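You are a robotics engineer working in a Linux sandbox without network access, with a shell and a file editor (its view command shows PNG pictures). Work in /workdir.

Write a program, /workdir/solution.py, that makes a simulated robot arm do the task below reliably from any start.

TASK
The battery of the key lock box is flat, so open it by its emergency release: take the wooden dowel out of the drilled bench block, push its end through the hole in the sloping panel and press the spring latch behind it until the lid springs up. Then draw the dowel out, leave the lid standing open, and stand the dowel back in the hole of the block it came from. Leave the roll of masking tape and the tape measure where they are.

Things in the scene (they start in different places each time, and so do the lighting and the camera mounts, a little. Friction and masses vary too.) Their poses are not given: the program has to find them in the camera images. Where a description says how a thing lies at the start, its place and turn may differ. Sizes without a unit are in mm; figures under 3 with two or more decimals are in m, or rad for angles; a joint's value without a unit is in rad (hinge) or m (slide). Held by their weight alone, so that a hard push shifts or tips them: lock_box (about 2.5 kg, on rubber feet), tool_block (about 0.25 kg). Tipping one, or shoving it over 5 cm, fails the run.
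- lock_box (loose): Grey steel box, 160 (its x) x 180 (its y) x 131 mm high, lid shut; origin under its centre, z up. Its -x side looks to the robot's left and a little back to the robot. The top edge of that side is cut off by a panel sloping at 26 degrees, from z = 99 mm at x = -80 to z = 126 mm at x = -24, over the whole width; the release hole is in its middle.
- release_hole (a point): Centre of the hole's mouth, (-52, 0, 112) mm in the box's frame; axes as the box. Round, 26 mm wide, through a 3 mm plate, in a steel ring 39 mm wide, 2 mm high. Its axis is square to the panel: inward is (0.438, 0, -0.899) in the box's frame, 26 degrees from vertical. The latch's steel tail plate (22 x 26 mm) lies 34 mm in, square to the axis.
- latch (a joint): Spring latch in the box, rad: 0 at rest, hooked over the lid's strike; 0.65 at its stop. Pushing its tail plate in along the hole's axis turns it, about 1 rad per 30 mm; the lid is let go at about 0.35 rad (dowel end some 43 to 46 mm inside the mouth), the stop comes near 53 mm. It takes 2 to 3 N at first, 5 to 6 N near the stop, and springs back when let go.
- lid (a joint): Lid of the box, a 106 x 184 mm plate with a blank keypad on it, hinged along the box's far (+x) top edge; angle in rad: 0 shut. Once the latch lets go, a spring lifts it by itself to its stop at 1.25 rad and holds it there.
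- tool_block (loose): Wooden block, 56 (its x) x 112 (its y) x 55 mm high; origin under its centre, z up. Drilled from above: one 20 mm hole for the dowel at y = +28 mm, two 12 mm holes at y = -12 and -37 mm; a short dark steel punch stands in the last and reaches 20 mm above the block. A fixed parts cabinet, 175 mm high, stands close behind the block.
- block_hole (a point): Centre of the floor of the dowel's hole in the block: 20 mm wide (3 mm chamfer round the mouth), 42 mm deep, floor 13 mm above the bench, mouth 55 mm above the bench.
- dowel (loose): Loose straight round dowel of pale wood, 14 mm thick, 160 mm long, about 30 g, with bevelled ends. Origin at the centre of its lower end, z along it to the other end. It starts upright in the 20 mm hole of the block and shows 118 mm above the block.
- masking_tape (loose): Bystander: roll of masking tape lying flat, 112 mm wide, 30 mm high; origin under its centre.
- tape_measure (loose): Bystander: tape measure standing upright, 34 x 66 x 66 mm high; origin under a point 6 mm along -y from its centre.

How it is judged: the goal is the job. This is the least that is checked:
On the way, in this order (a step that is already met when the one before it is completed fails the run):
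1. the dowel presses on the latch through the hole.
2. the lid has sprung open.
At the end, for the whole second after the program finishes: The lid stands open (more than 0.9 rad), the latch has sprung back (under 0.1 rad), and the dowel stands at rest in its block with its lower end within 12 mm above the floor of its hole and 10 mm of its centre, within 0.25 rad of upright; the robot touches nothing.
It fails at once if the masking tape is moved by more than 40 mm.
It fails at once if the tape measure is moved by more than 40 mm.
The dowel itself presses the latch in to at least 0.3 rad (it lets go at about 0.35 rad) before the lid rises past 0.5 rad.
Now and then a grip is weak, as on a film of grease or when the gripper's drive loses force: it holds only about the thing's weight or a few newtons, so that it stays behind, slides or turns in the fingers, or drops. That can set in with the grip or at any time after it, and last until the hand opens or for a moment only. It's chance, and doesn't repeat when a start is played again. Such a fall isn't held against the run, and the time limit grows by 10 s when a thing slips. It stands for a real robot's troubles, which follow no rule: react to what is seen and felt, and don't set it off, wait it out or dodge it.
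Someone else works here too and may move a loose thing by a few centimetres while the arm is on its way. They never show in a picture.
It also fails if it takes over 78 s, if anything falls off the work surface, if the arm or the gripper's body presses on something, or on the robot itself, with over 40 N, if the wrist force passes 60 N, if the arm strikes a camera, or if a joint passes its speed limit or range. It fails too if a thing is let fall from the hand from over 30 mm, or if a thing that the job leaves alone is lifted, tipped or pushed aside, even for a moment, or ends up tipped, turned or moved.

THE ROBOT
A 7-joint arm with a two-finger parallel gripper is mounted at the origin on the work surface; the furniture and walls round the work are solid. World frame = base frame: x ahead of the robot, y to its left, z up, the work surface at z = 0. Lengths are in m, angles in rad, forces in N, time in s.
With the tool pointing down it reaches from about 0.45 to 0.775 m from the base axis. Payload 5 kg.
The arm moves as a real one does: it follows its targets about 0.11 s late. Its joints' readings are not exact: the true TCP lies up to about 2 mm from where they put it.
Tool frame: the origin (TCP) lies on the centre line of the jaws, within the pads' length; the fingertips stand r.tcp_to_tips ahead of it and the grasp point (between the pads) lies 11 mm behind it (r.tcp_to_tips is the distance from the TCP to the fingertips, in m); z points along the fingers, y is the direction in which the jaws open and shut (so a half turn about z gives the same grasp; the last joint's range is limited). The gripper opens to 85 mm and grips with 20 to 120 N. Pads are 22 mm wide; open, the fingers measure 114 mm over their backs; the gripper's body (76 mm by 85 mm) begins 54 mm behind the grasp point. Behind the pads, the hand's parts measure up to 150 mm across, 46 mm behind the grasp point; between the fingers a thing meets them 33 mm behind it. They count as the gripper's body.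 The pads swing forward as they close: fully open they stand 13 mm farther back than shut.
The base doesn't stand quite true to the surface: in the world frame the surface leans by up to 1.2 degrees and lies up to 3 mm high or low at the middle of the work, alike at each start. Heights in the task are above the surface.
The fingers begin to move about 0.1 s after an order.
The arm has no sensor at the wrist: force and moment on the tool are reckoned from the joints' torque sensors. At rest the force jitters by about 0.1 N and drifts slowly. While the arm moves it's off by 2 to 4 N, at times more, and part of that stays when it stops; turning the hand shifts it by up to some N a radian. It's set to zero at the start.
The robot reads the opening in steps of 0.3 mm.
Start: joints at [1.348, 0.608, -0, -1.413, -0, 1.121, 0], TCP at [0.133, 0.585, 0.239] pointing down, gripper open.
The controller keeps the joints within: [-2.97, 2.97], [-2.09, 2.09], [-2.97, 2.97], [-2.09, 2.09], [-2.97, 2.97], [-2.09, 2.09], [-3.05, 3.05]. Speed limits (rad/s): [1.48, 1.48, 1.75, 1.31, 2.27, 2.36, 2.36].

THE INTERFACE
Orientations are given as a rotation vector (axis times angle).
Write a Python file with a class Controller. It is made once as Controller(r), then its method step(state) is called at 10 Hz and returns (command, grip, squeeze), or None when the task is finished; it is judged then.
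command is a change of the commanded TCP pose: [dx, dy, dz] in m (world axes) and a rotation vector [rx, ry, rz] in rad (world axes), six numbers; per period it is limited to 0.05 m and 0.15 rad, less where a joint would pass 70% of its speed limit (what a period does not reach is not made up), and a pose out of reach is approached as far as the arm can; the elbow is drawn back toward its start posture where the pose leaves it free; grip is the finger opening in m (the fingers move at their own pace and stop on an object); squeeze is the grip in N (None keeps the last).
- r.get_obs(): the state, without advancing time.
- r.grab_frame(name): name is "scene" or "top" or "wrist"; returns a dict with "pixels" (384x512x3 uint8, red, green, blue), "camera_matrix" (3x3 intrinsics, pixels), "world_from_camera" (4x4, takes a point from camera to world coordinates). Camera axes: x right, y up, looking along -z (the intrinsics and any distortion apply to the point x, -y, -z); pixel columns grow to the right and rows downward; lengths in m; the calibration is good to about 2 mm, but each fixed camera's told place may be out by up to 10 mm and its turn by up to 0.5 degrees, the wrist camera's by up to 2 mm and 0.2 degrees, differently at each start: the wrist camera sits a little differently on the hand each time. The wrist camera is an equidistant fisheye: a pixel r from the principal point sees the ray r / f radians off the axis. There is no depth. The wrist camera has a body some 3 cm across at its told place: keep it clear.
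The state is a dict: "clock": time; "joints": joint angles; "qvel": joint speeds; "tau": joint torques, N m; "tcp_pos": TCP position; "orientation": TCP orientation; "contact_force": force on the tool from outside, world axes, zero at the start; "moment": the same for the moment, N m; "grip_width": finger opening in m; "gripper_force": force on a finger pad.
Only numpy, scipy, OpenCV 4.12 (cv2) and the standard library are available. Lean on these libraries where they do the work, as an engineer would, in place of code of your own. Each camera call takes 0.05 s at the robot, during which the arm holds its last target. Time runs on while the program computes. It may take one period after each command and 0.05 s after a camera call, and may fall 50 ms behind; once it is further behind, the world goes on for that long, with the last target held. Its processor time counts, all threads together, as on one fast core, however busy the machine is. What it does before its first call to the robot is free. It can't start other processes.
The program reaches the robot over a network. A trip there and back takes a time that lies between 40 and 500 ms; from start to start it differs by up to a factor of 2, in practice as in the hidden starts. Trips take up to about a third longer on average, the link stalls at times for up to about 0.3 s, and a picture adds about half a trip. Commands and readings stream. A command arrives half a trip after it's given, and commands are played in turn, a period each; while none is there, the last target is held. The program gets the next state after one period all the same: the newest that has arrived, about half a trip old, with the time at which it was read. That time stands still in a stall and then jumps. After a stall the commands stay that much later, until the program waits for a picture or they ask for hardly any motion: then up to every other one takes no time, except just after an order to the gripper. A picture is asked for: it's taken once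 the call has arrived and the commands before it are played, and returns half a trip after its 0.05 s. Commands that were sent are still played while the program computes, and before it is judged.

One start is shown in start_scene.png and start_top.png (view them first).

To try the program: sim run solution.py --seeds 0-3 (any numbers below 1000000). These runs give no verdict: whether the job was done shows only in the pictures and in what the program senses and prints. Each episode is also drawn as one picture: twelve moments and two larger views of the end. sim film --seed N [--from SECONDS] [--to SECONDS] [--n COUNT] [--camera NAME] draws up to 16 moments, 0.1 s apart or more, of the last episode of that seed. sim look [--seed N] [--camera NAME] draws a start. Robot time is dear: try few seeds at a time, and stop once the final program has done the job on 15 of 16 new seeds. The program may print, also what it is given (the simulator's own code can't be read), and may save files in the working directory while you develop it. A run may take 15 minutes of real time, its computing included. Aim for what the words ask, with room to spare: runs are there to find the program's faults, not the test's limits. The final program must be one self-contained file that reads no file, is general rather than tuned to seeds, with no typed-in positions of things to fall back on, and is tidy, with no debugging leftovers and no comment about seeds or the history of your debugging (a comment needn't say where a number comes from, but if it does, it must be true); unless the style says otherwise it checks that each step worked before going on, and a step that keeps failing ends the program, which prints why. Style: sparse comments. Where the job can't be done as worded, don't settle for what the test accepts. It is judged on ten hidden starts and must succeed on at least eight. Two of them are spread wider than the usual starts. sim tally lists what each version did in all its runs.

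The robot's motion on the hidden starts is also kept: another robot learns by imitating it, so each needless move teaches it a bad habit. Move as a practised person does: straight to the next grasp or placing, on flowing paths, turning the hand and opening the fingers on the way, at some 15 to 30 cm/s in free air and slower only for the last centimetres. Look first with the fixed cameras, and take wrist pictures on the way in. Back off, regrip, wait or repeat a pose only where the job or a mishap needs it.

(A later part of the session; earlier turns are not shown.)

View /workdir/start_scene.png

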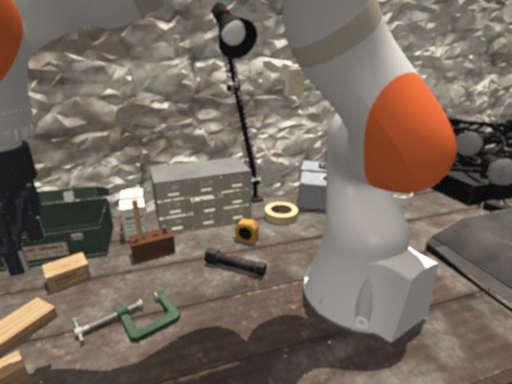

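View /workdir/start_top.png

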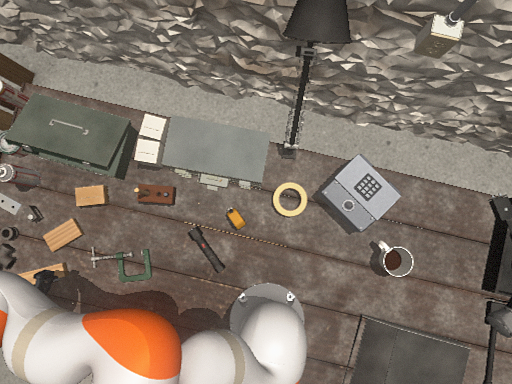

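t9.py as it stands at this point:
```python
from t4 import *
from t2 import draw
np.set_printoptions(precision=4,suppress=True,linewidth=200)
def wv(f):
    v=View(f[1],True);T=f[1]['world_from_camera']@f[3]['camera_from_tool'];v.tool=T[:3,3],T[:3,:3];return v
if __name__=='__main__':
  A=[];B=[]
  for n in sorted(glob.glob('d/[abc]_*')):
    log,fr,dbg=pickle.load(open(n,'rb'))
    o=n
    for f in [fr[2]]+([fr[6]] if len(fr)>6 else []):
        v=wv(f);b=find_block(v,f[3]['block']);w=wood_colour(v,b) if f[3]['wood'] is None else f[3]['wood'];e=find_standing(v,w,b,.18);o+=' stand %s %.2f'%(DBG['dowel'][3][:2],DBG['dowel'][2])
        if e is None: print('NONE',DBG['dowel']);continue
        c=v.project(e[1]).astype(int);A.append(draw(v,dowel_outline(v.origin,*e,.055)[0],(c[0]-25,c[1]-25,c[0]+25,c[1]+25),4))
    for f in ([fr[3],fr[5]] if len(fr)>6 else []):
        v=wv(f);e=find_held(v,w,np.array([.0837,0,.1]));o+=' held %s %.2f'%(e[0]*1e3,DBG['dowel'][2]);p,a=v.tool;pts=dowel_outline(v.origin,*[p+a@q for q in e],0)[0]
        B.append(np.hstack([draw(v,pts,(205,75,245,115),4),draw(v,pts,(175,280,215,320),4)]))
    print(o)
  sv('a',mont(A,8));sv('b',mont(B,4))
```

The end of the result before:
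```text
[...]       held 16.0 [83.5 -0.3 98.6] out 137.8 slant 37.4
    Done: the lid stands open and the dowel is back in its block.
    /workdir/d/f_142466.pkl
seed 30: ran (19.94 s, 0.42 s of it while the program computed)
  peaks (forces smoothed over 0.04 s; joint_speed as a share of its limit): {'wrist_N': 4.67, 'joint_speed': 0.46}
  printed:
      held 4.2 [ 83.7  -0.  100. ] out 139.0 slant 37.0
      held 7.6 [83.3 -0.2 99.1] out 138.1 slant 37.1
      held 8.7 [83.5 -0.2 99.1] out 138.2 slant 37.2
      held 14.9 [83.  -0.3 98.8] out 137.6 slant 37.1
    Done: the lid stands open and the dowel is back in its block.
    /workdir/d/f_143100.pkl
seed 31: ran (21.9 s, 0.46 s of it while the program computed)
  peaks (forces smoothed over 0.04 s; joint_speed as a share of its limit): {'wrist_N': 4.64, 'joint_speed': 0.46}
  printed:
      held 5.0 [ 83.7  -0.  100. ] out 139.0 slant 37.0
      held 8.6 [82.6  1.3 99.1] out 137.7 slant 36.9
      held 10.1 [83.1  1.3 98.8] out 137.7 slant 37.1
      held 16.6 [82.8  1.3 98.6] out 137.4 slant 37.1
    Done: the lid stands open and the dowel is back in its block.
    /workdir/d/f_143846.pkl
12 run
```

```bash
cd /workdir; cat > t14.py <<'E'
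from t9 import *
np.set_printoptions(precision=1,suppress=True)
A=[]
for n,tu in (('f_144058',8.7),('f_144031',8.2),('f_141797',8.9),('f_144891',8.6),('e_142188',9.0),('e_144277',8.8)):
    log,fr,dbg=pickle.load(open('d/%s.pkl'%n,'rb'))
    b0=fr[4][3]['box'];b1=fr[5][3]['box'];tip=fr[4][3]['tip']
    print(n,'shift in box frame',(b1[:3]-b0[:3])@turn(b0[3])*1e3,np.degrees(b1[3]-b0[3]).round(1),'pics',[round(f[2]['clock'],1) for f in fr[3:7]])
    for st,*_ in log:
        if tu-.25<st['clock']<tu+(3.2 if n=='f_144891' else 1.6 if n in('f_144058','f_144031') else .15):
            b=b0 if st['clock']<tu else b1
            q=(st['tcp_pos']+Rotation.from_rotvec(st['orientation']).apply(tip)-place(b,BOX_MOUTH))@turn(b[3])
            print('   %.2f'%st['clock'],np.array([q@BOX_UPSLOPE,q[1],-q@BOX_INWARD])*1e3,st['contact_force'])
    if n in('f_144058','f_144891'):
      for i in (3,4,5): A.append(draw(wv(fr[i]),place(fr[i+1][3]['box'],np.vstack([BOX_OUTLINE,BOX_RING])[:,:3]),(90,0,390,170),2))
sv('a',mont(A,3))
E
python3 t14.py
```

View /workdir/pics/a.png

```text
f_144058 shift in box frame [-24.8  -8.   -0.5] 0.0 pics [8.1, 9.1, 10.3, 12.9]
   8.47 [ 5.7 -8.7 34.5] [ 5.  -4.4  0.5]
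   8.57 [ 4.3 -6.4 30.6] [ 5.2 -4.3  0.5]
   8.64 [ 2.7 -3.9 26.2] [ 5.  -5.7  0.7]
   8.75 [23.4  6.8  9.5] [ 4.1 -5.3  0.4]
   9.25 [21.5  8.2 -1.5] [-6.5  6.8 39.1]
   9.31 [21.5  8.2 -1.5] [-6.6  6.9 39.5]
   9.46 [22.2  8.1 -0.6] [ 5.2 -7.2  0.1]
   9.55 [22.4  8.1  3.5] [ 6.  -6.1 -0.5]
   9.66 [21.3  7.6 11.4] [ 5.6 -6.9 -1.2]
   9.75 [17.1  6.  16.9] [ 6.9 -6.4  0.6]
   9.85 [ 9.6  3.3 18.9] [ 4.7 -5.8  0.9]
   9.94 [ 3.9  1.3 17.7] [ 4.4 -5.2  2. ]
f_144031 shift in box frame [-5.2 26.5  0.3] 0.0 pics [7.7, 8.7, 9.9, 12.4]
   8.01 [ 3.3 -3.8 36.8] [-6.9 -1.9  1.6]
   8.11 [ 3.  -3.3 34.9] [-6.9 -2.4  1.5]
   8.20 [  6.6 -28.6  27.3] [-7.3 -1.9  1.1]
   8.31 [  5.3 -27.4  20.3] [-6.9 -3.3 -0.4]
   8.38 [  4.9 -26.9  16.6] [-6.7 -3.5 -0.5]
   8.90 [  4.5 -26.5   5.5] [-6.3 -1.2  0.1]
   9.03 [  4.5 -26.4   5.8] [-6.  -1.5 -0.5]
   9.12 [  4.5 -26.5   7.7] [-6.3 -2.7 -1.7]
   9.22 [  4.4 -26.   12.5] [-7.4 -3.9 -1.7]
   9.32 [  3.8 -21.9  17.3] [-8.6 -4.4 -0.6]
   9.43 [  2.6 -13.4  19.3] [-7.4 -4.8 -0.1]
   9.53 [ 1.3 -5.9 18.7] [-8.1 -3.   0.1]
   9.62 [ 0.7 -1.8 16.5] [-8.4 -3.6  0.8]
f_141797 shift in box frame [ -5.9 -33.5   3.6] 0.2 pics [8.0, 9.3, 10.6, 13.3]
   8.69 [-9.2  0.9 42.2] [1.6 1.3 0.3]
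   8.76 [-6.5  0.7 35.6] [ 4.1  0.1 -0.1]
   8.88 [-2.9  0.2 25.8] [ 2.7 -1.2 -0.9]
   8.97 [ 2.6 33.7 14.3] [2.1 1.  1.3]
f_144891 shift in box frame [-29.3 -13.3  -2. ] 0.0 pics [8.0, 9.1, 10.4, 11.9]
   8.44 [ 4.8  2.6 38.1] [-5.7 -0.1  1.8]
   8.53 [ 4.3  2.3 36.2] [-5.5 -0.9  2.5]
   8.63 [30.  14.8 19.5] [-6.5 -0.1  1.8]
   8.73 [28.5 14.  12.4] [-5.4  1.2 -1.2]
   9.23 [25.8 13.4 -1.9] [-16.6  18.   41. ]
   9.36 [25.8 13.4 -1.9] [-16.7  18.   41.5]
   9.46 [26.1 13.4 -1.5] [-10.9   9.6  18.2]
   9.57 [26.8 13.3  2.3] [-6.2  0.6  0.2]
   9.68 [26.8 13.1  7.5] [-3.9 -0.   0.6]
   9.77 [24.6 12.  13.7] [-4.5 -1.   2. ]
   9.87 [18.2  8.8 17.9] [-4.6 -0.6  0. ]
   9.97 [ 9.3  4.4 18.7] [-6.7  0.6 -0.3]
   10.07 [ 4.1  1.9 17.5] [-5.   1.7 -0.2]
   10.56 [ 0.3 -0.1  7.6] [-7.2  0.4 -0.5]
   10.65 [ 0.2 -0.   7.6] [-7.2  0.5 -0.5]
   10.78 [0.4 0.  7.1] [-7.1  0.8 -0.3]
   10.86 [0.7 0.1 6.2] [-7.3  1.2 -0.6]
   10.97 [1.1 0.2 4.5] [-7.   1.2  0. ]
   11.06 [1.3 0.3 2.9] [-9.1  5.3 15.2]
   11.13 [1.1 0.5 2. ] [-14.5  14.3  44.5]
   11.25 [1.  0.6 0.2] [-12.3  12.2  49.5]
   11.38 [ 1.   0.6 -0.9] [-13.3  10.   34.2]
   11.47 [1.5 0.4 2. ] [-5.3  0.5 -0.1]
   11.56 [1.4 0.4 5.1] [-5.1 -0.5 -1.1]
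e_142188 shift in box frame [ 14.3 -28.2  -0.8] 0.0 pics [8.2, 9.3, 10.5, 12.9]
   8.85 [-1.   3.  26.8] [5.4 1.4 1.3]
   8.95 [-0.4  1.2 21.1] [6.6 1.2 0.7]
e_144277 shift in box frame [13.5 14.2 -1.4] 0.0 pics [7.9, 9.1, 10.1, 12.3]
   8.58 [ 0.9 -4.5 26.9] [-4.7  4.8  0. ]
   8.68 [ 0.3 -1.9 21.5] [-5.5  4.7  1. ]
```

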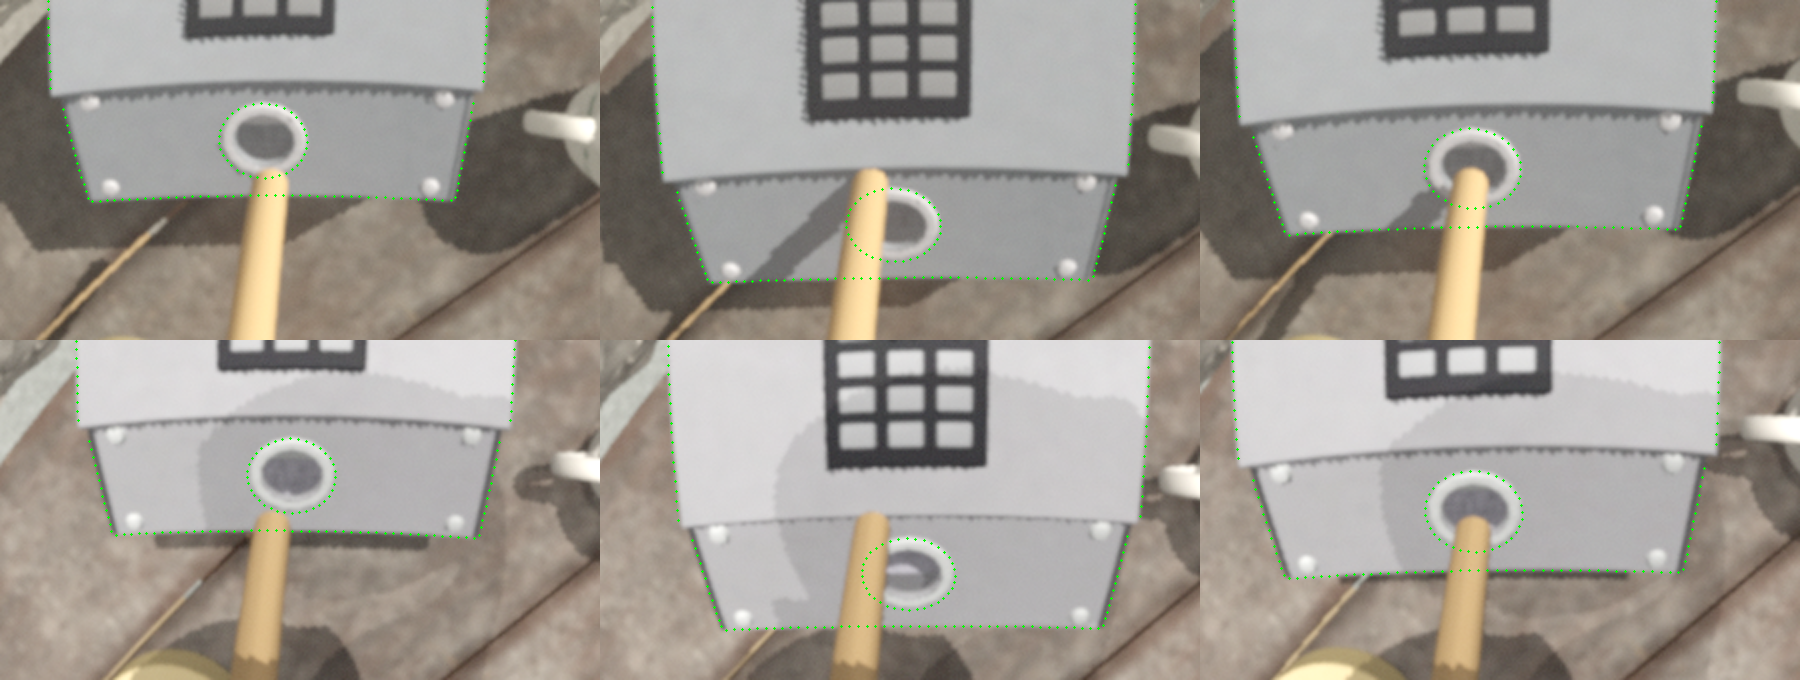

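```bash
cd /workdir; sim film --seed 27 --from 10.3 --to 11.8 --n 6 --camera wrist; cat > t15.py <<'E'
from t9 import *
log,fr,dbg=pickle.load(open('d/f_144891.pkl','rb'))
A=[]
for i in (4,5,6,7):
    v=wv(fr[i]);nx=fr[i+1][3];print(nx['box'],nx['tip'],np.round(fr[i][2]['joints'],2));p,a=v.tool;t=nx['tip'];d=np.array([np.sin(nx['slant']),0,np.cos(nx['slant'])])
    A.append(draw(v,np.vstack([place(nx['box'],BOX_RING[:,:3]),dowel_outline(v.origin,p+a@t,p+a@(t-.16*d),0)[0]]),(170,50,270,330),4))
sv('a',np.hstack(A))
for st,p,*_ in log:
    if 10.4<st['clock']<11.6: print(round(st['clock'],2),st['tcp_pos'],p,st['grip_width'],st['gripper_force'],st['moment'])
E
python3 t15.py
```

View /workdir/pics/a.png

```text
picture: /workdir/pics/part_2_27.png
[ 0.3658 -0.3059 -0.003  -1.0234] [0.0822 0.0008 0.0997] [-0.19  0.35 -0.54 -1.9   0.26  1.13  0.17]
[ 0.3659 -0.3059 -0.0008 -1.0224] [0.0806 0.0012 0.0987] [-0.27  0.27 -0.44 -2.    0.2   1.08  0.22]
[ 0.3657 -0.3057 -0.0008 -1.0234] [0.0689 0.0014 0.1076] [-0.3   0.23 -0.38 -2.    0.16  1.11  0.26]
[ 0.3658 -0.3057 -0.0006 -1.0225] [0.0694 0.0013 0.1074] [-0.31  0.21 -0.34 -2.05  0.12  0.99  0.3 ]
10.56 [ 0.305  -0.2048  0.2299] [ 0.3063 -0.2063  0.227 ] 0.013243 21.726390696130693 [-0.111   1.1264 -0.0426]
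10.65 [ 0.305  -0.2047  0.2299] [ 0.3069 -0.2071  0.2254] 0.013243 21.7263525724411 [-0.1004  1.1122 -0.0202]
10.78 [ 0.3052 -0.205   0.2295] [ 0.3074 -0.2079  0.2237] 0.013889 3.1358507130062208 [-0.0601  1.1192 -0.0316]
10.86 [ 0.3056 -0.2054  0.2287] [ 0.3079 -0.2087  0.222 ] 0.013243 23.423867700621486 [ 0.0172  1.1591 -0.0379]
10.97 [ 0.3062 -0.2062  0.2273] [ 0.3084 -0.2095  0.2203] 0.013243 23.431198715697974 [ 0.0575  1.0885 -0.042 ]
11.06 [ 0.3066 -0.2068  0.2259] [ 0.3066 -0.2068  0.2259] 0.013243 24.892659885808825 [ 1.297   1.8631 -0.0656]
11.13 [ 0.3069 -0.207   0.225 ] [ 0.3061 -0.2058  0.2284] 0.013243 27.77904852060601 [ 3.8907  3.4802 -0.0415]
11.25 [ 0.3074 -0.2076  0.2235] [ 0.3043 -0.2028  0.2358] 0.013243 29.221255886368454 [ 4.1255  3.722  -0.0803]
11.38 [ 0.3076 -0.208   0.2224] [ 0.3025 -0.1999  0.2432] 0.013243 27.56068793241866 [ 2.7415  3.1276 -0.0483]
11.47 [ 0.3069 -0.2072  0.2251] [ 0.3019 -0.1989  0.2457] 0.013243 24.22959332994651 [-0.1038  0.8159 -0.0316]
11.56 [ 0.3062 -0.206   0.2279] [ 0.3024 -0.1995  0.2454] 0.013243 24.22305888379924 [-0.2366  0.8021 -0.0214]
```

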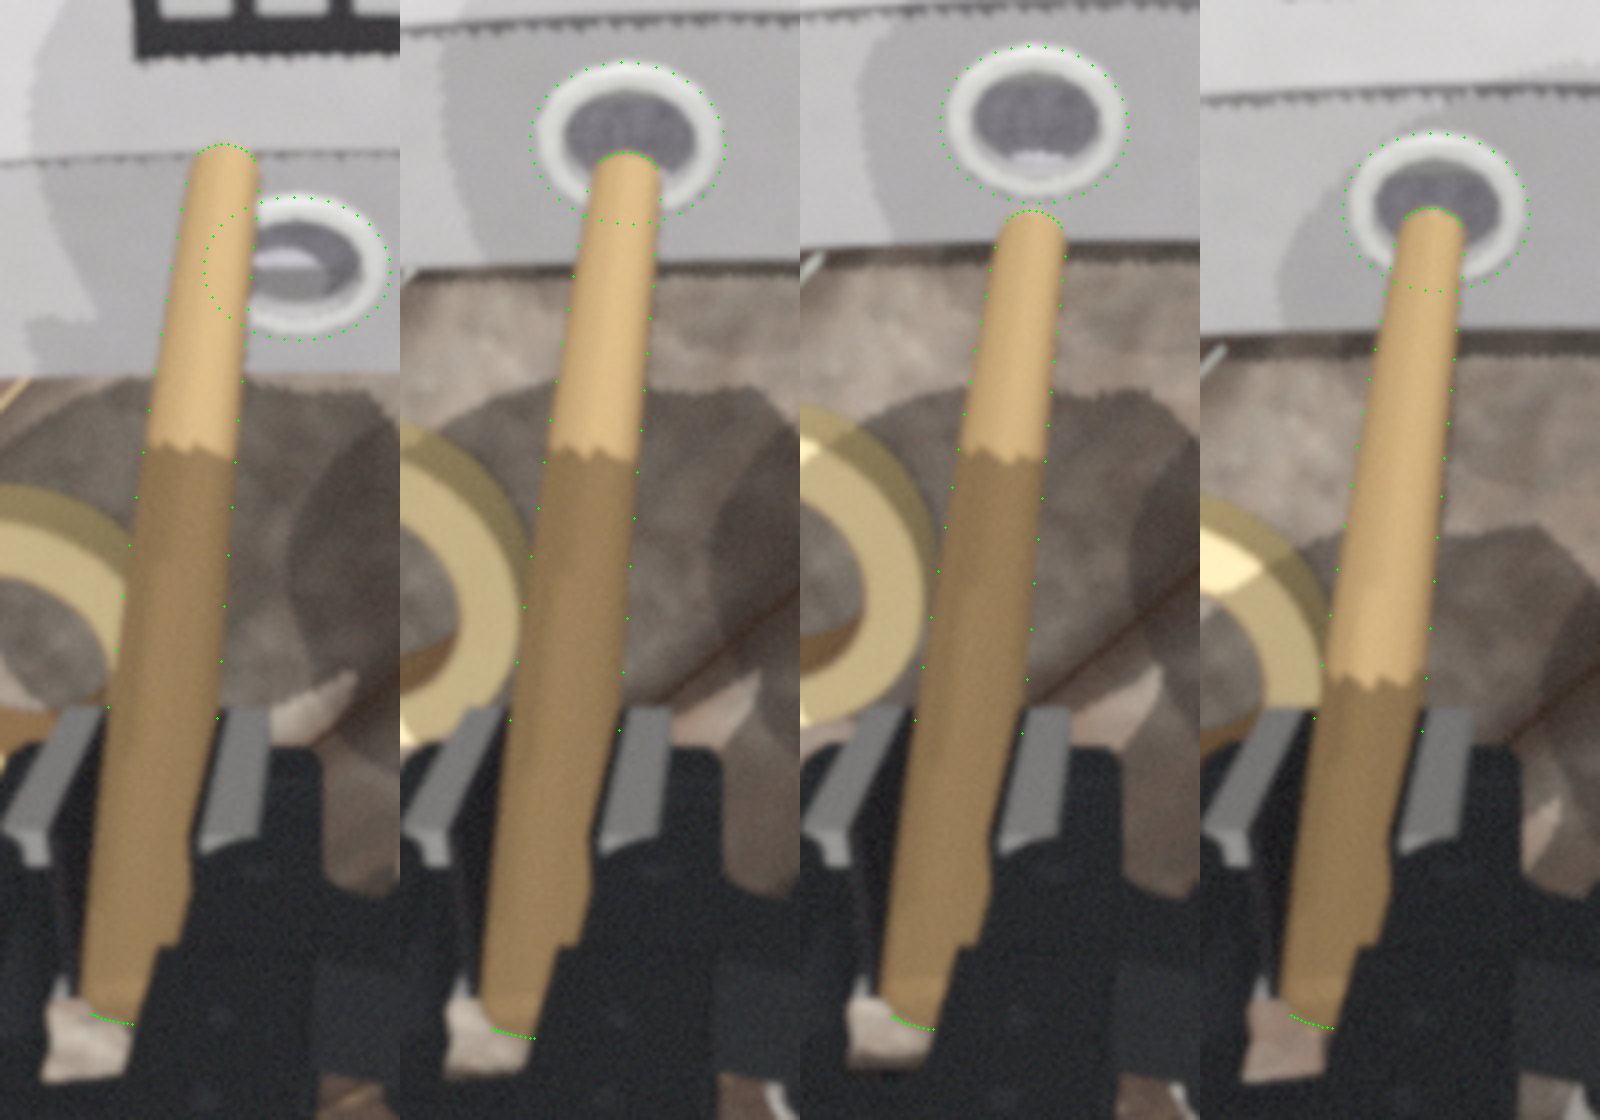

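```bash
cd /workdir; cat > t16.py <<'E'
from t9 import *
for n in sorted(glob.glob('d/[abefm]_*')):
    log,fr,dbg=pickle.load(open(n,'rb'))
    h=[(l[0]['clock'],l[0]['gripper_force'],l[0]['grip_width']) for l in log if l[3] is not None]
    f=np.array(h);m=np.median(f[:,1]);bad=f[f[:,1]<.75*m]
    print(n,'%.1f %.1f w %.1f..%.1f'%(m,f[:,1].min(),f[:,2].min()*1e3,f[:,2].max()*1e3),np.round(bad[:,:2],1).tolist()[:8])
E
python3 t16.py
```

```text
d/a_141199.pkl 43.8 0.6 w 12.9..14.2 [[4.7, 0.6]]
d/a_141970.pkl 43.8 43.7 w 12.9..12.9 []
d/a_143946.pkl 43.8 43.7 w 12.9..12.9 []
d/a_144520.pkl 43.8 43.7 w 12.9..12.9 []
d/b_140830.pkl 34.1 34.0 w 12.9..12.9 []
d/b_141129.pkl 34.1 34.0 w 12.9..12.9 []
d/b_141177.pkl 34.1 34.0 w 12.9..12.9 []
d/b_143248.pkl 34.1 28.4 w 12.9..13.2 []
d/b_143774.pkl 34.0 30.6 w 12.9..13.2 []
d/b_144164.pkl 34.1 34.0 w 12.9..12.9 []
d/b_144307.pkl 34.9 18.3 w 12.9..13.6 [[4.5, 19.9], [4.6, 18.5], [4.7, 18.5], [4.8, 18.5], [4.8, 18.5], [4.8, 18.5], [5.1, 18.5], [5.2, 18.5]]
d/e_141201.pkl 20.2 19.9 w 13.2..13.2 []
d/e_142188.pkl 21.9 21.8 w 13.2..13.2 []
d/e_144277.pkl 21.9 21.8 w 13.2..13.2 []
d/f_141543.pkl 22.0 21.9 w 13.2..13.2 []
d/f_141797.pkl 22.3 22.3 w 13.2..13.2 []
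d/f_142466.pkl 20.3 20.3 w 13.2..13.2 []
d/f_143062.pkl 21.4 21.4 w 13.2..13.2 []
d/f_143065.pkl 21.6 21.6 w 13.2..13.2 []
d/f_143100.pkl 21.5 21.5 w 13.2..13.2 []
d/f_143846.pkl 22.0 22.0 w 13.2..13.2 []
d/f_144031.pkl 21.9 21.9 w 13.2..13.2 []
d/f_144058.pkl 21.9 21.9 w 13.2..13.2 []
d/f_144859.pkl 21.8 21.4 w 13.2..13.2 []
d/f_144891.pkl 24.2 3.1 w 13.2..13.9 [[10.8, 3.1]]
d/f_145105.pkl 22.0 22.0 w 13.2..13.2 []
d/m_141129.pkl 22.3 22.0 w 13.2..13.2 []
d/m_144307.pkl 21.7 21.6 w 13.2..13.2 []
```

```bash
cd /workdir; cat vis.py mot.py | sed -n 1,400p
```

```bash
cd /workdir; cat > t17.py <<'E'
from t9 import *
A=[]
for n in sorted(glob.glob('d/x_*'))[1:]:
    log,fr,dbg=pickle.load(open(n,'rb'))
    t=[View(f[1],False) for f in fr if f[0]=='top'];a,b=t[0],t[-1]
    g,_=b.plan(b.hue[...,1]-a.hue[...,1],(.33,0),(.3,.55),.007,.003)
    h,_=a.plan(a.hue,(.33,0),(.3,.55),0,.003)
    c=h[120:250,50:120].reshape(-1,2);m=np.median(c,axis=0);print(m)
    d=np.hypot(*np.moveaxis((h-m)/[.1,.16],2,0))
    A+=[np.dstack([np.clip(g*600,0,255)]*3).astype('u1'),np.dstack([np.clip(d*128,0,255),np.clip(d*128,0,255),cv2.morphologyEx((d>1).astype('u1'),cv2.MORPH_OPEN,np.ones((3,3)))*255]).astype('u1')]
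sv('a',np.hstack(A))
E
python3 t17.py
```

View /workdir/pics/a.png

```text
import cv2
import numpy as np
from scipy.optimize import least_squares
from scipy.spatial.transform import Rotation, Slerp

cv2.setNumThreads(1)

UP = np.array([0.0, 0.0, 1.0])
DOWEL_LEN, DOWEL_R = 0.160, 0.007
BLOCK_HALF, BLOCK_TOP = np.array([0.028, 0.056]), 0.055
BLOCK_MOUTH, BLOCK_DEPTH = np.array([0.0, 0.028, BLOCK_TOP]), 0.042
BOX_TOP = 0.131
BOX_MOUTH = np.array([-0.052, 0.0, 0.1125])
BOX_INWARD = np.array([0.438, 0.0, -0.899])
BOX_UPSLOPE = np.array([0.899, 0.0, 0.438])
REACH_CENTRE, REACH_HALF = (0.42, 0.0), (0.33, 0.7)
GRASP_POINT = np.array([0.0, 0.0, -0.011])
DBG = {}


def unit(v):
    return v / np.linalg.norm(v, axis=-1, keepdims=True)


def turn(yaw):
    c, s = np.cos(yaw), np.sin(yaw)
    return np.array([[c, -s, 0], [s, c, 0], [0, 0, 1]])


def place(pose, points):
    """World position of points given in the frame of a thing at pose (x, y, z, yaw)."""
    return points @ turn(pose[3]).T + pose[:3]


class View:
    """One picture with its camera model."""

    def __init__(self, frame, fisheye):
        self.rgb = frame["pixels"].astype(np.float32)
        self.log = np.log(cv2.GaussianBlur(self.rgb, (0, 0), 0.7) + 6)
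        self.hue = self.log[..., :2] - self.log[..., 1:]  # log R/G and log G/B: free of shadows
        self.red = np.ascontiguousarray(self.hue[..., 0])
        k, t = np.asarray(frame["camera_matrix"]), np.asarray(frame["world_from_camera"])
        self.focal, self.centre = np.diag(k)[:2], k[:2, 2]
        self.origin, self.axes = t[:3, 3], t[:3, :3] * [1, -1, -1]
        self.fisheye = fisheye

    def project(self, points):
        c = (points - self.origin) @ self.axes
        if not self.fisheye:
            return c[..., :2] / c[..., 2:] * self.focal + self.centre
        rho = np.hypot(c[..., :1], c[..., 1:2]) + 1e-12
        return c[..., :2] * np.arctan2(rho, c[..., 2:]) / rho * self.focal + self.centre

    def to_plane(self, points, z):
        rays = points - self.origin
        return self.origin + rays * (z - self.origin[2]) / rays[..., 2:]

    def sample(self, image, pixels):
        pixels = pixels.astype(np.float32)
        return cv2.remap(image, pixels[..., 0], pixels[..., 1], cv2.INTER_LINEAR,
                         borderMode=cv2.BORDER_REPLICATE)

    def inside(self, pixels, margin=0):
        size = np.array(self.red.shape[::-1])
        return np.all((pixels >= margin) & (pixels < size - 1 - margin), axis=-1)

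    def plan(self, image, centre, half, z, cell):
        """The image as seen on the level plane at z, and the world point of each cell."""
        x, y = (c + np.arange(-h, h, cell) for c, h in zip(centre, half))
        grid = np.dstack([*np.meshgrid(x, y), np.full((len(y), len(x)), z)])
        return self.sample(image, self.project(grid)), grid


def line(a, b, step=0.004):
    a, b = np.array(a, float), np.array(b, float)
    n = max(int(np.linalg.norm(b - a) / step), 2)
    points = a + np.outer((np.arange(n) + 0.5) / n, b - a)
    return np.hstack([points, np.tile(unit(b - a), (n, 1))])


def circle(centre, radius, u, v, n):
    a = np.linspace(0, 2 * np.pi, n, endpoint=False)[:, None]
    return np.hstack([centre + radius * (np.cos(a) * u + np.sin(a) * v), np.cos(a) * v - np.sin(a) * u])


def find_edges(view, image, points, tangents, reach, floor):
    """Strongest edge across each model point: its pixel, the normal there, and whether there is one."""
    pixels = view.project(points)
    along = unit(view.project(points + 1e-4 * tangents) - pixels)
    normals = along[:, ::-1] * [1, -1]
    offsets = np.arange(-reach - 1, reach + 1.1, 0.5)
    across = pixels[:, None] + offsets[:, None] * normals[:, None]
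    profile = sum(view.sample(image, across + k * along[:, None]) for k in (-1, 0, 1)) / 3
    profile = profile.reshape(len(points), len(offsets), -1)
    slope = np.linalg.norm(profile[:, 2:] - profile[:, :-2], axis=2)
    offsets = offsets[1:-1]
    peak = (slope[:, 1:-1] >= slope[:, :-2]) & (slope[:, 1:-1] >= slope[:, 2:])
    best = 1 + np.argmax(slope[:, 1:-1] * peak * np.exp(-0.7 * (offsets[1:-1] / reach) ** 2), axis=1)
    a, b, c = (slope[np.arange(len(points)), best + k] for k in (-1, 0, 1))
    shift = offsets[best] + 0.25 * np.clip((a - c) / np.minimum(a - 2 * b + c, -1e-9), -1, 1)
    found = peak.any(axis=1) & (b > floor) & view.inside(pixels, 3)
    return pixels + shift[:, None] * normals, normals, found


def fit_edges(view, image, model, start, spread, reaches, floor):
    """Fit model(x) -> (points, tangents) to edges; returns x and the share of points that lie on one."""
    x = np.array(start, float)
    for reach in reaches:
        pixels, normals, found = find_edges(view, image, *model(x), reach, floor)

        def miss(x):
            return np.sum((view.project(model(x)[0]) - pixels) * normals, axis=1)

        here = miss(x)
        slopes = np.column_stack([(miss(x + step) - here) / 0.01 for step in np.diag(0.01 * spread)])
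        a, b = np.vstack([slopes[found], np.eye(len(x))]), np.r_[here[found], (x - start) / spread]
        step = least_squares(lambda d: a @ d + b, np.zeros(len(x)), lambda d: a.copy(), loss="cauchy",
                             f_scale=max(reach / 4, 0.5), max_nfev=12).x
        x = x + step * spread
    return x, np.sum(found & (np.abs(miss(x)) < 1.0)) / max(view.inside(pixels, 3).sum(), len(found) / 2)


def rigid(edges):
    return lambda pose: (place(pose, edges[:, :3]), edges[:, 3:] @ turn(pose[3]).T)


def block_outline(view, pose):
    """The block's edges that have one face turned to the camera and one turned away."""
    eye = (view.origin - pose[:3]) @ turn(pose[3])
    bounds = np.array([[*-BLOCK_HALF, 0.0], [*BLOCK_HALF, BLOCK_TOP]])
    facing = np.array([eye < bounds[0], eye > bounds[1]])
    edges = []
    for i, j, k in ((0, 1, 2), (1, 2, 0), (2, 0, 1)):
        for a, b in np.ndindex(2, 2):
            if facing[a, i] != facing[b, j]:
                ends = bounds.copy()
                ends[:, i], ends[:, j] = bounds[a, i], bounds[b, j]
                edges.append(line(*ends, 0.003))
    return np.vstack(edges)


def search(view, image, z, centre, half, yaws, sketch, cell):
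    """Slide sketch(pose, grid) over the plan view; returns the pose that matches best."""
    plan, grid = view.plan(image, centre, half, z, cell)
    best_score, best = -1.0, None
    for yaw in yaws:
        pose = np.r_[centre, 0.0, yaw]
        drawn, rows, cols = sketch(pose, grid)
        _, score, _, (col, row) = cv2.minMaxLoc(cv2.matchTemplate(plan, drawn, cv2.TM_CCOEFF_NORMED))
        if score > best_score:
            best_score, best = score, pose + cell * np.array([col - cols, row - rows, 0, 0])
    return best


def silhouette(view, corners, margin):
    """A sketch for search: the convex outline of the corners, with a margin of bench round it."""
    def sketch(pose, grid):
        cell = grid[0, 1, 0] - grid[0, 0, 0]
        cells = ((view.to_plane(place(pose, corners), grid[0, 0, 2]) - grid[0, 0])[:, :2] / cell)
        low = np.floor(cells.min(axis=0) - margin / cell).astype(int)
        size = np.ceil(cells.max(axis=0) + margin / cell).astype(int) - low
        drawn = np.zeros(size[::-1], np.float32)
        cv2.fillConvexPoly(drawn, cv2.convexHull(np.round(16 * (cells - low)).astype(np.int32)), 1.0, shift=4)
        return drawn, low[1], low[0]
    return sketch


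def find_block(view, near=None):
    """Pose of the red-brown block, anywhere in reach or close to an earlier pose; None if unseen."""
    corners = np.array([(x, y, z) for x in (-0.028, 0.028) for y in (-0.056, 0.056) for z in (0, BLOCK_TOP)])
    if near is None:
        centre, half, yaws = REACH_CENTRE, REACH_HALF, np.radians(np.arange(-60, 61, 12))
    else:
        centre, half, yaws = near[:2], (0.16, 0.2), near[3] + np.radians(np.arange(-24, 25, 8))
    red = np.clip(view.red - np.median(view.red), 0.1, 0.45)
    pose = search(view, red, BLOCK_TOP, centre, half, yaws, silhouette(view, corners, 0.018), 0.004)
    spread = np.array([0.03, 0.03, 0.005 if view.fisheye else 1e-4, 0.3])
    stages = ((view.red, (8, 3), 0.02), (view.rgb, (2,), 2)) if view.fisheye else ((view.red, (3, 2), 0.05),)
    for image, reaches, floor in stages:
        pose, share = fit_edges(view, image, rigid(block_outline(view, pose)), pose, spread, reaches, floor)
    DBG['block'] = share
    return pose if share > 0.5 else None


BOX_OUTLINE = np.vstack([
    line((-0.08, -0.09, 0.099), (-0.08, 0.09, 0.099)),
    *(line((-0.08, y, 0.099), (-0.03, y, 0.123)) for y in (-0.09, 0.09)),
    *(line((-0.024, y, 0.130), (0.08, y, 0.130)) for y in (-0.092, 0.092))])
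BOX_RING = circle(BOX_MOUTH - 0.002 * BOX_INWARD, 0.0195, BOX_UPSLOPE, np.array([0, 1, 0]), 36)


def box_from_above(pose, grid):
    """A sketch for search: bright top, dark keypad, dark bench."""
    cell = grid[0, 1, 0] - grid[0, 0, 0]
    n = round(0.125 / cell)
    row, col = len(grid) // 2 - n, grid.shape[1] // 2 - n
    x, y, _ = np.moveaxis((grid[row:row + 2 * n, col:col + 2 * n] - pose[:3]) @ turn(pose[3]), 2, 0)
    top = (np.abs(x) < 0.08) & (np.abs(y) < 0.09)
    keypad = (np.abs(x - 0.029) < 0.032) & (np.abs(y) < 0.03)
    return (top & ~keypad).astype(np.float32), row, col


def find_box(view):
    """Pose of the shut box in the top camera; None if unseen."""
    dark = cv2.erode(view.log.mean(axis=2), np.ones((3, 3)))
    pose = search(view, dark, BOX_TOP, REACH_CENTRE, REACH_HALF, np.radians(np.arange(-126, 1, 7)), box_from_above, 0.005)
    edges = np.vstack([BOX_OUTLINE, line((0.08, -0.092, BOX_TOP), (0.08, 0.092, BOX_TOP))])
    pose, share = fit_edges(view, view.log, rigid(edges), pose, np.array([0.03, 0.03, 1e-4, 0.3]), (3, 2), 0.05)
    DBG['box'] = share
    return pose if share > 0.5 and keypad_shown(view, pose) else None


def refine_box(view, near):
    """Pose of the shut box in a wrist picture; None if unseen."""
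    corners = np.array([(x, y, z) for y in (-0.091, 0.091) for x, z in ((-0.08, 0.099), (-0.026, BOX_TOP), (0.08, BOX_TOP))])
    warmth = view.hue.sum(axis=2)
    grey = -np.minimum(warmth, np.percentile(warmth[:view.red.shape[0] // 2], 70))
    pose = search(view, grey, 0.11, near[:2], (0.22, 0.22), near[3] + np.radians(np.arange(-18, 19, 6)),
                  silhouette(view, corners, 0.015), 0.004)
    spread = np.array([0.03, 0.03, 0.005, 0.3])
    pose, share = fit_edges(view, warmth, rigid(BOX_OUTLINE), pose, spread, (14, 6, 3), 0.015)
    DBG['box0'] = share, pose
    pose, share2 = fit_edges(view, view.rgb, rigid(np.vstack([BOX_OUTLINE, BOX_RING])), pose, spread, (2,), 2)
    DBG['box'] = share2
    return pose if max(share, share2) > 0.55 else None


def dowel_outline(eye, tip, top, hidden):
    """Outline of the dowel seen from eye, less a hidden length at the tip."""
    axis = unit(top - tip)
    side = unit(np.cross(axis, eye - tip))
    front = np.cross(side, axis)
    shaft = tip + np.outer(np.linspace(hidden + 0.006, DOWEL_LEN - 0.04, 14), axis)
    points, tangents = [shaft + DOWEL_R * side, shaft - DOWEL_R * side], [np.tile(axis, (28, 1))]
    for end, out, first in ((top, axis, 0.1), (tip, -axis, -1.0))[:1 if hidden else 2]:
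        a = np.linspace(first, 1.0, 11)[:, None]
        rim = -front if (eye - end) @ out > 0 else front
        points.append(end - 0.0007 * out + (DOWEL_R - 0.0005) * (np.cos(a) * rim + np.sin(a) * side))
        tangents.append(np.cos(a) * side - np.sin(a) * rim)
    return np.vstack(points), np.vstack(tangents)


def woodiness(view, wood):
    """How near each pixel's hue is to the wood's, allowing that strong light pales and clips it."""
    paled = wood - np.clip(view.rgb[..., :1] - 180, 0, 50) * np.float32(0.0008)
    miss = (view.hue - np.minimum(paled, np.float32(np.log(261)) - view.log[..., 1:])) / np.float32([0.07, 0.13])
    return np.minimum(1.5 * np.exp(-miss[..., 0] ** 2 - miss[..., 1] ** 2), 1) * (view.rgb[..., 2] < 225)


def fit_dowel(view, wood, ends, guesses, favour, spread, hidden=0.0):
    """Fit ends(x) -> (tip, top) to the wood-coloured bar, from the best of the guesses; None if unseen."""
    tip, top = (end[:, None] for end in ends(guesses))
    axis = unit(top - tip)
    side = unit(np.cross(axis, view.origin - tip))

    def rim_at(end):  # how far along the axis the end face's rim seems to reach
        facing = np.abs(np.sum(unit(view.origin - end) * axis, axis=2))
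        return 0.006 * facing / np.sqrt(1.01 - facing ** 2)

    def probe(image, along, across):
        points = tip + axis * np.array(along)[..., None] + side * np.array(across)[..., None]
        return view.sample(image, view.project(points))

    def at_top(image, beyond):  # on the side that no finger hides
        return probe(image, DOWEL_LEN + beyond, [0.002, 0.004]).max(axis=1)

    like, rim = woodiness(view, wood), rim_at(top)
    shaft = np.linspace(hidden + 0.004, DOWEL_LEN - 0.02, 12)
    cover = probe(like, shaft, [-0.003, 0.003] * 6).mean(axis=1)
    score = cover - probe(like, shaft, [-0.011, 0.011] * 6).mean(axis=1) / 2 + favour
    centre_line = tip[np.argmax(score)] + np.outer(shaft, axis[np.argmax(score)])
    shade = np.percentile(view.sample(view.rgb, view.project(centre_line)[None])[..., 0], 10)
    like *= np.clip(5 * view.rgb[..., 0] / shade - 2, 0, 1)
    score += 0.1 * sum(at_top(like, beyond) for beyond in (-rim - 0.004, 0 * rim - 0.001, rim - 0.0015))
    score -= 0.15 * at_top(like, rim + 0.002) + 0.1 * at_top(like, rim + 0.005)
    neck = DOWEL_LEN - np.array([0.002, 0.006, 0.011, 0.016])
    flank = np.linalg.norm(probe(view.rgb, neck, 0.005) - probe(view.rgb, neck, 0.009), axis=2)
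    score += 0.4 * np.minimum(flank / 20, 1).mean(axis=1)
    lit_face = at_top(view.log[..., 1], -rim + 0.0015) - at_top(view.log[..., 1], -rim - 0.004)
    score += np.clip(lit_face, 0, 0.25) * at_top(like, 0 * rim)
    if not hidden:
        rim = rim_at(tip)
        score += 0.2 * probe(like, np.array([0.008, 0.003, -0.003, -0.008]) - rim, 0) @ [0.5, 0.5, -0.5, -0.5]
    best = np.argmax(score)
    x = guesses[best]
    for image, reaches in ((np.dstack([view.rgb / 3, 100 * like]), (7, 3)), (view.rgb, (1.5,))):
        x, share = fit_edges(view, image, lambda x: dowel_outline(view.origin, *ends(x), hidden), x, spread, reaches, 3)
    DBG['dowel'] = cover[best], score[best], share, x
    return x if cover[best] > 0.5 and share > 0.4 else None


def lattice(*ranges):
    return np.stack(np.meshgrid(*ranges), axis=-1).reshape(-1, len(ranges))


def wood_colour(view, block):
    """Hue of the dowel, read where it stands over its hole."""
    points = place(block, BLOCK_MOUTH + np.outer(np.linspace(0.015, 0.06, 12), UP))
    return np.median(view.sample(view.hue, view.project(points)[None])[0], axis=0)


def find_standing(view, wood, block, most_lean):
    """The two ends of the dowel as it stands or leans in the block; None if it is not there."""
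    pivot = place(block, BLOCK_MOUTH) - UP * BLOCK_DEPTH / 2

    def ends(x):
        axis = unit(x[..., :2] @ np.eye(2, 3) + UP)
        tip = pivot + x[..., 2:] @ np.eye(2, 3) - axis * BLOCK_DEPTH / 2
        return tip, tip + axis * DOWEL_LEN

    leans = np.arange(-most_lean, most_lean + 0.001, 0.01)
    guesses = lattice(leans, leans, [0], [0])
    favour = -np.linalg.norm(guesses, axis=1)
    x = fit_dowel(view, wood, ends, guesses, favour, np.array([0.05, 0.05, 5e-4, 5e-4]), hidden=0.055)
    return None if x is None else ends(np.clip(x, -most_lean, most_lean))


def find_held(view, wood, last_tip):
    """The two ends of the dowel in the tool frame, however it has slid or turned; None if unseen."""
    def in_hand(x):
        slant, out, across, beside = np.moveaxis(x[..., None], -2, 0)
        axis = np.sin(slant) * [1, 0, 0] + np.cos(slant) * [0, 0, 1]
        tip = GRASP_POINT + out * axis + across * np.cross([0, 1, 0], axis) + beside * [0, 1, 0]
        return tip, tip - DOWEL_LEN * axis

    guesses = lattice(np.radians(np.arange(0, 80, 0.8)), np.arange(0.116, 0.172, 0.002), [0], [0])
    favour = 0.12 * np.exp(-(np.linalg.norm(in_hand(guesses)[0] - last_tip, axis=1) / 0.004) ** 2)
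    pos, axes = view.tool
    x = fit_dowel(view, wood, lambda x: [pos + end @ axes.T for end in in_hand(x)], guesses, favour,
                  np.array([0.1, 0.01, 5e-4, 1e-3]))
    return None if x is None else in_hand(x)


def keypad_shown(view, box):
    """Whether the keypad's dark rim is seen where it lies with the lid shut."""
    y, x = np.linspace(-0.025, 0.025, 14), np.linspace(0.002, 0.03, 8)
    rim = np.array([(-0.0025, v, -1, 0) for v in y] + [(u, 0.0275 * s, 0, s) for u in x for s in (-1, 1)])
    steps = np.arange(-0.003, 0.0121, 0.0015)[:, None]
    flat = rim[:, None, :2] + steps * rim[:, None, 2:]
    pixels = view.project(place(box, np.dstack([flat, np.full(flat.shape[:2], BOX_TOP + 0.002)])))
    bright = view.sample(view.log.mean(axis=2), pixels)
    contrast = (np.median(bright[:, -3:], axis=1) - bright[:, :6].min(axis=1))[view.inside(pixels).all(axis=1)]
    DBG['key'] = len(contrast), np.percentile(contrast, [10, 25, 50]) if len(contrast) else 0
    return len(contrast) == 0 or np.mean(contrast > 0.35) > 0.7

PERIOD = 0.1
SLANT = np.radians(37)


def hand_axes(direction, side, slant):
    """Tool axes that hold a dowel along direction, at slant to the fingers, the hand leaning to side."""
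    side = unit(side - (side @ direction) * direction)
    z = np.cos(slant) * direction - np.sin(slant) * side
    x = np.sin(slant) * direction + np.cos(slant) * side
    return np.column_stack([x, np.cross(z, x), z])


def trajectory(points, axes, speeds, blend, accel=0.6, spin=1.25):
    """Poses a period apart through the waypoints: corners rounded, a speed limit on each leg."""
    knots = np.column_stack([points, np.arange(len(points))])
    legs = np.linalg.norm(np.diff(points, axis=0), axis=1) + 1e-9
    t = np.linspace(0, 1, 60, endpoint=False)[:, None]
    pieces, last = [], knots[0]
    for i in range(1, len(knots) - 1):
        before, after = (knots[i] + (knots[j] - knots[i]) * min(blend / legs[min(i, j)], 0.5) for j in (i - 1, i + 1))
        pieces += [last + t * (before - last), (1 - t) ** 2 * before + 2 * t * (1 - t) * knots[i] + t ** 2 * after]
        last = after
    path = np.vstack(pieces + [last + t * (knots[-1] - last), knots[-1]])
    path = path[np.r_[True, np.diff(path[:, 3]) > 1e-9]]
    slerp = Slerp(knots[:, 3], Rotation.from_matrix(axes))
    turns = slerp(path[:, 3])
    chords = np.diff(path[:, :3], axis=0)
    lengths = np.linalg.norm(chords, axis=1) + 1e-12
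    angles = (turns[1:] * turns[:-1].inv()).magnitude() + 1e-12
    steps = np.maximum(lengths, 0.15 * angles)
    limit = np.minimum(np.asarray(speeds)[path[:-1, 3].astype(int)], spin * steps / angles)
    bend = np.linalg.norm(np.diff(chords / lengths[:, None], axis=0), axis=1) * 2 / (steps[1:] + steps[:-1])
    speed = np.r_[0, np.minimum(limit[1:], np.sqrt(1.5 * accel / (bend + 1e-6))), 0]
    for i in range(len(steps)):
        speed[i + 1] = min(speed[i + 1], np.sqrt(speed[i] ** 2 + 2 * accel * steps[i]))
    for i in reversed(range(len(steps))):
        speed[i] = min(speed[i], np.sqrt(speed[i + 1] ** 2 + 2 * accel * steps[i]))
    times = np.r_[0, np.cumsum(2 * steps / (speed[1:] + speed[:-1]))]
    ticks = np.linspace(0, times[-1], int(np.ceil(times[-1] / PERIOD)) + 1)[1:]
    poses = np.column_stack([np.interp(ticks, times, column) for column in path.T])
    return zip(poses[:, :3], slerp(poses[:, 3]).as_matrix())
```

```text
[0.1455 0.1301]
[0.1401 0.1416]
[0.1424 0.1265]
[0.1218 0.1097]
```

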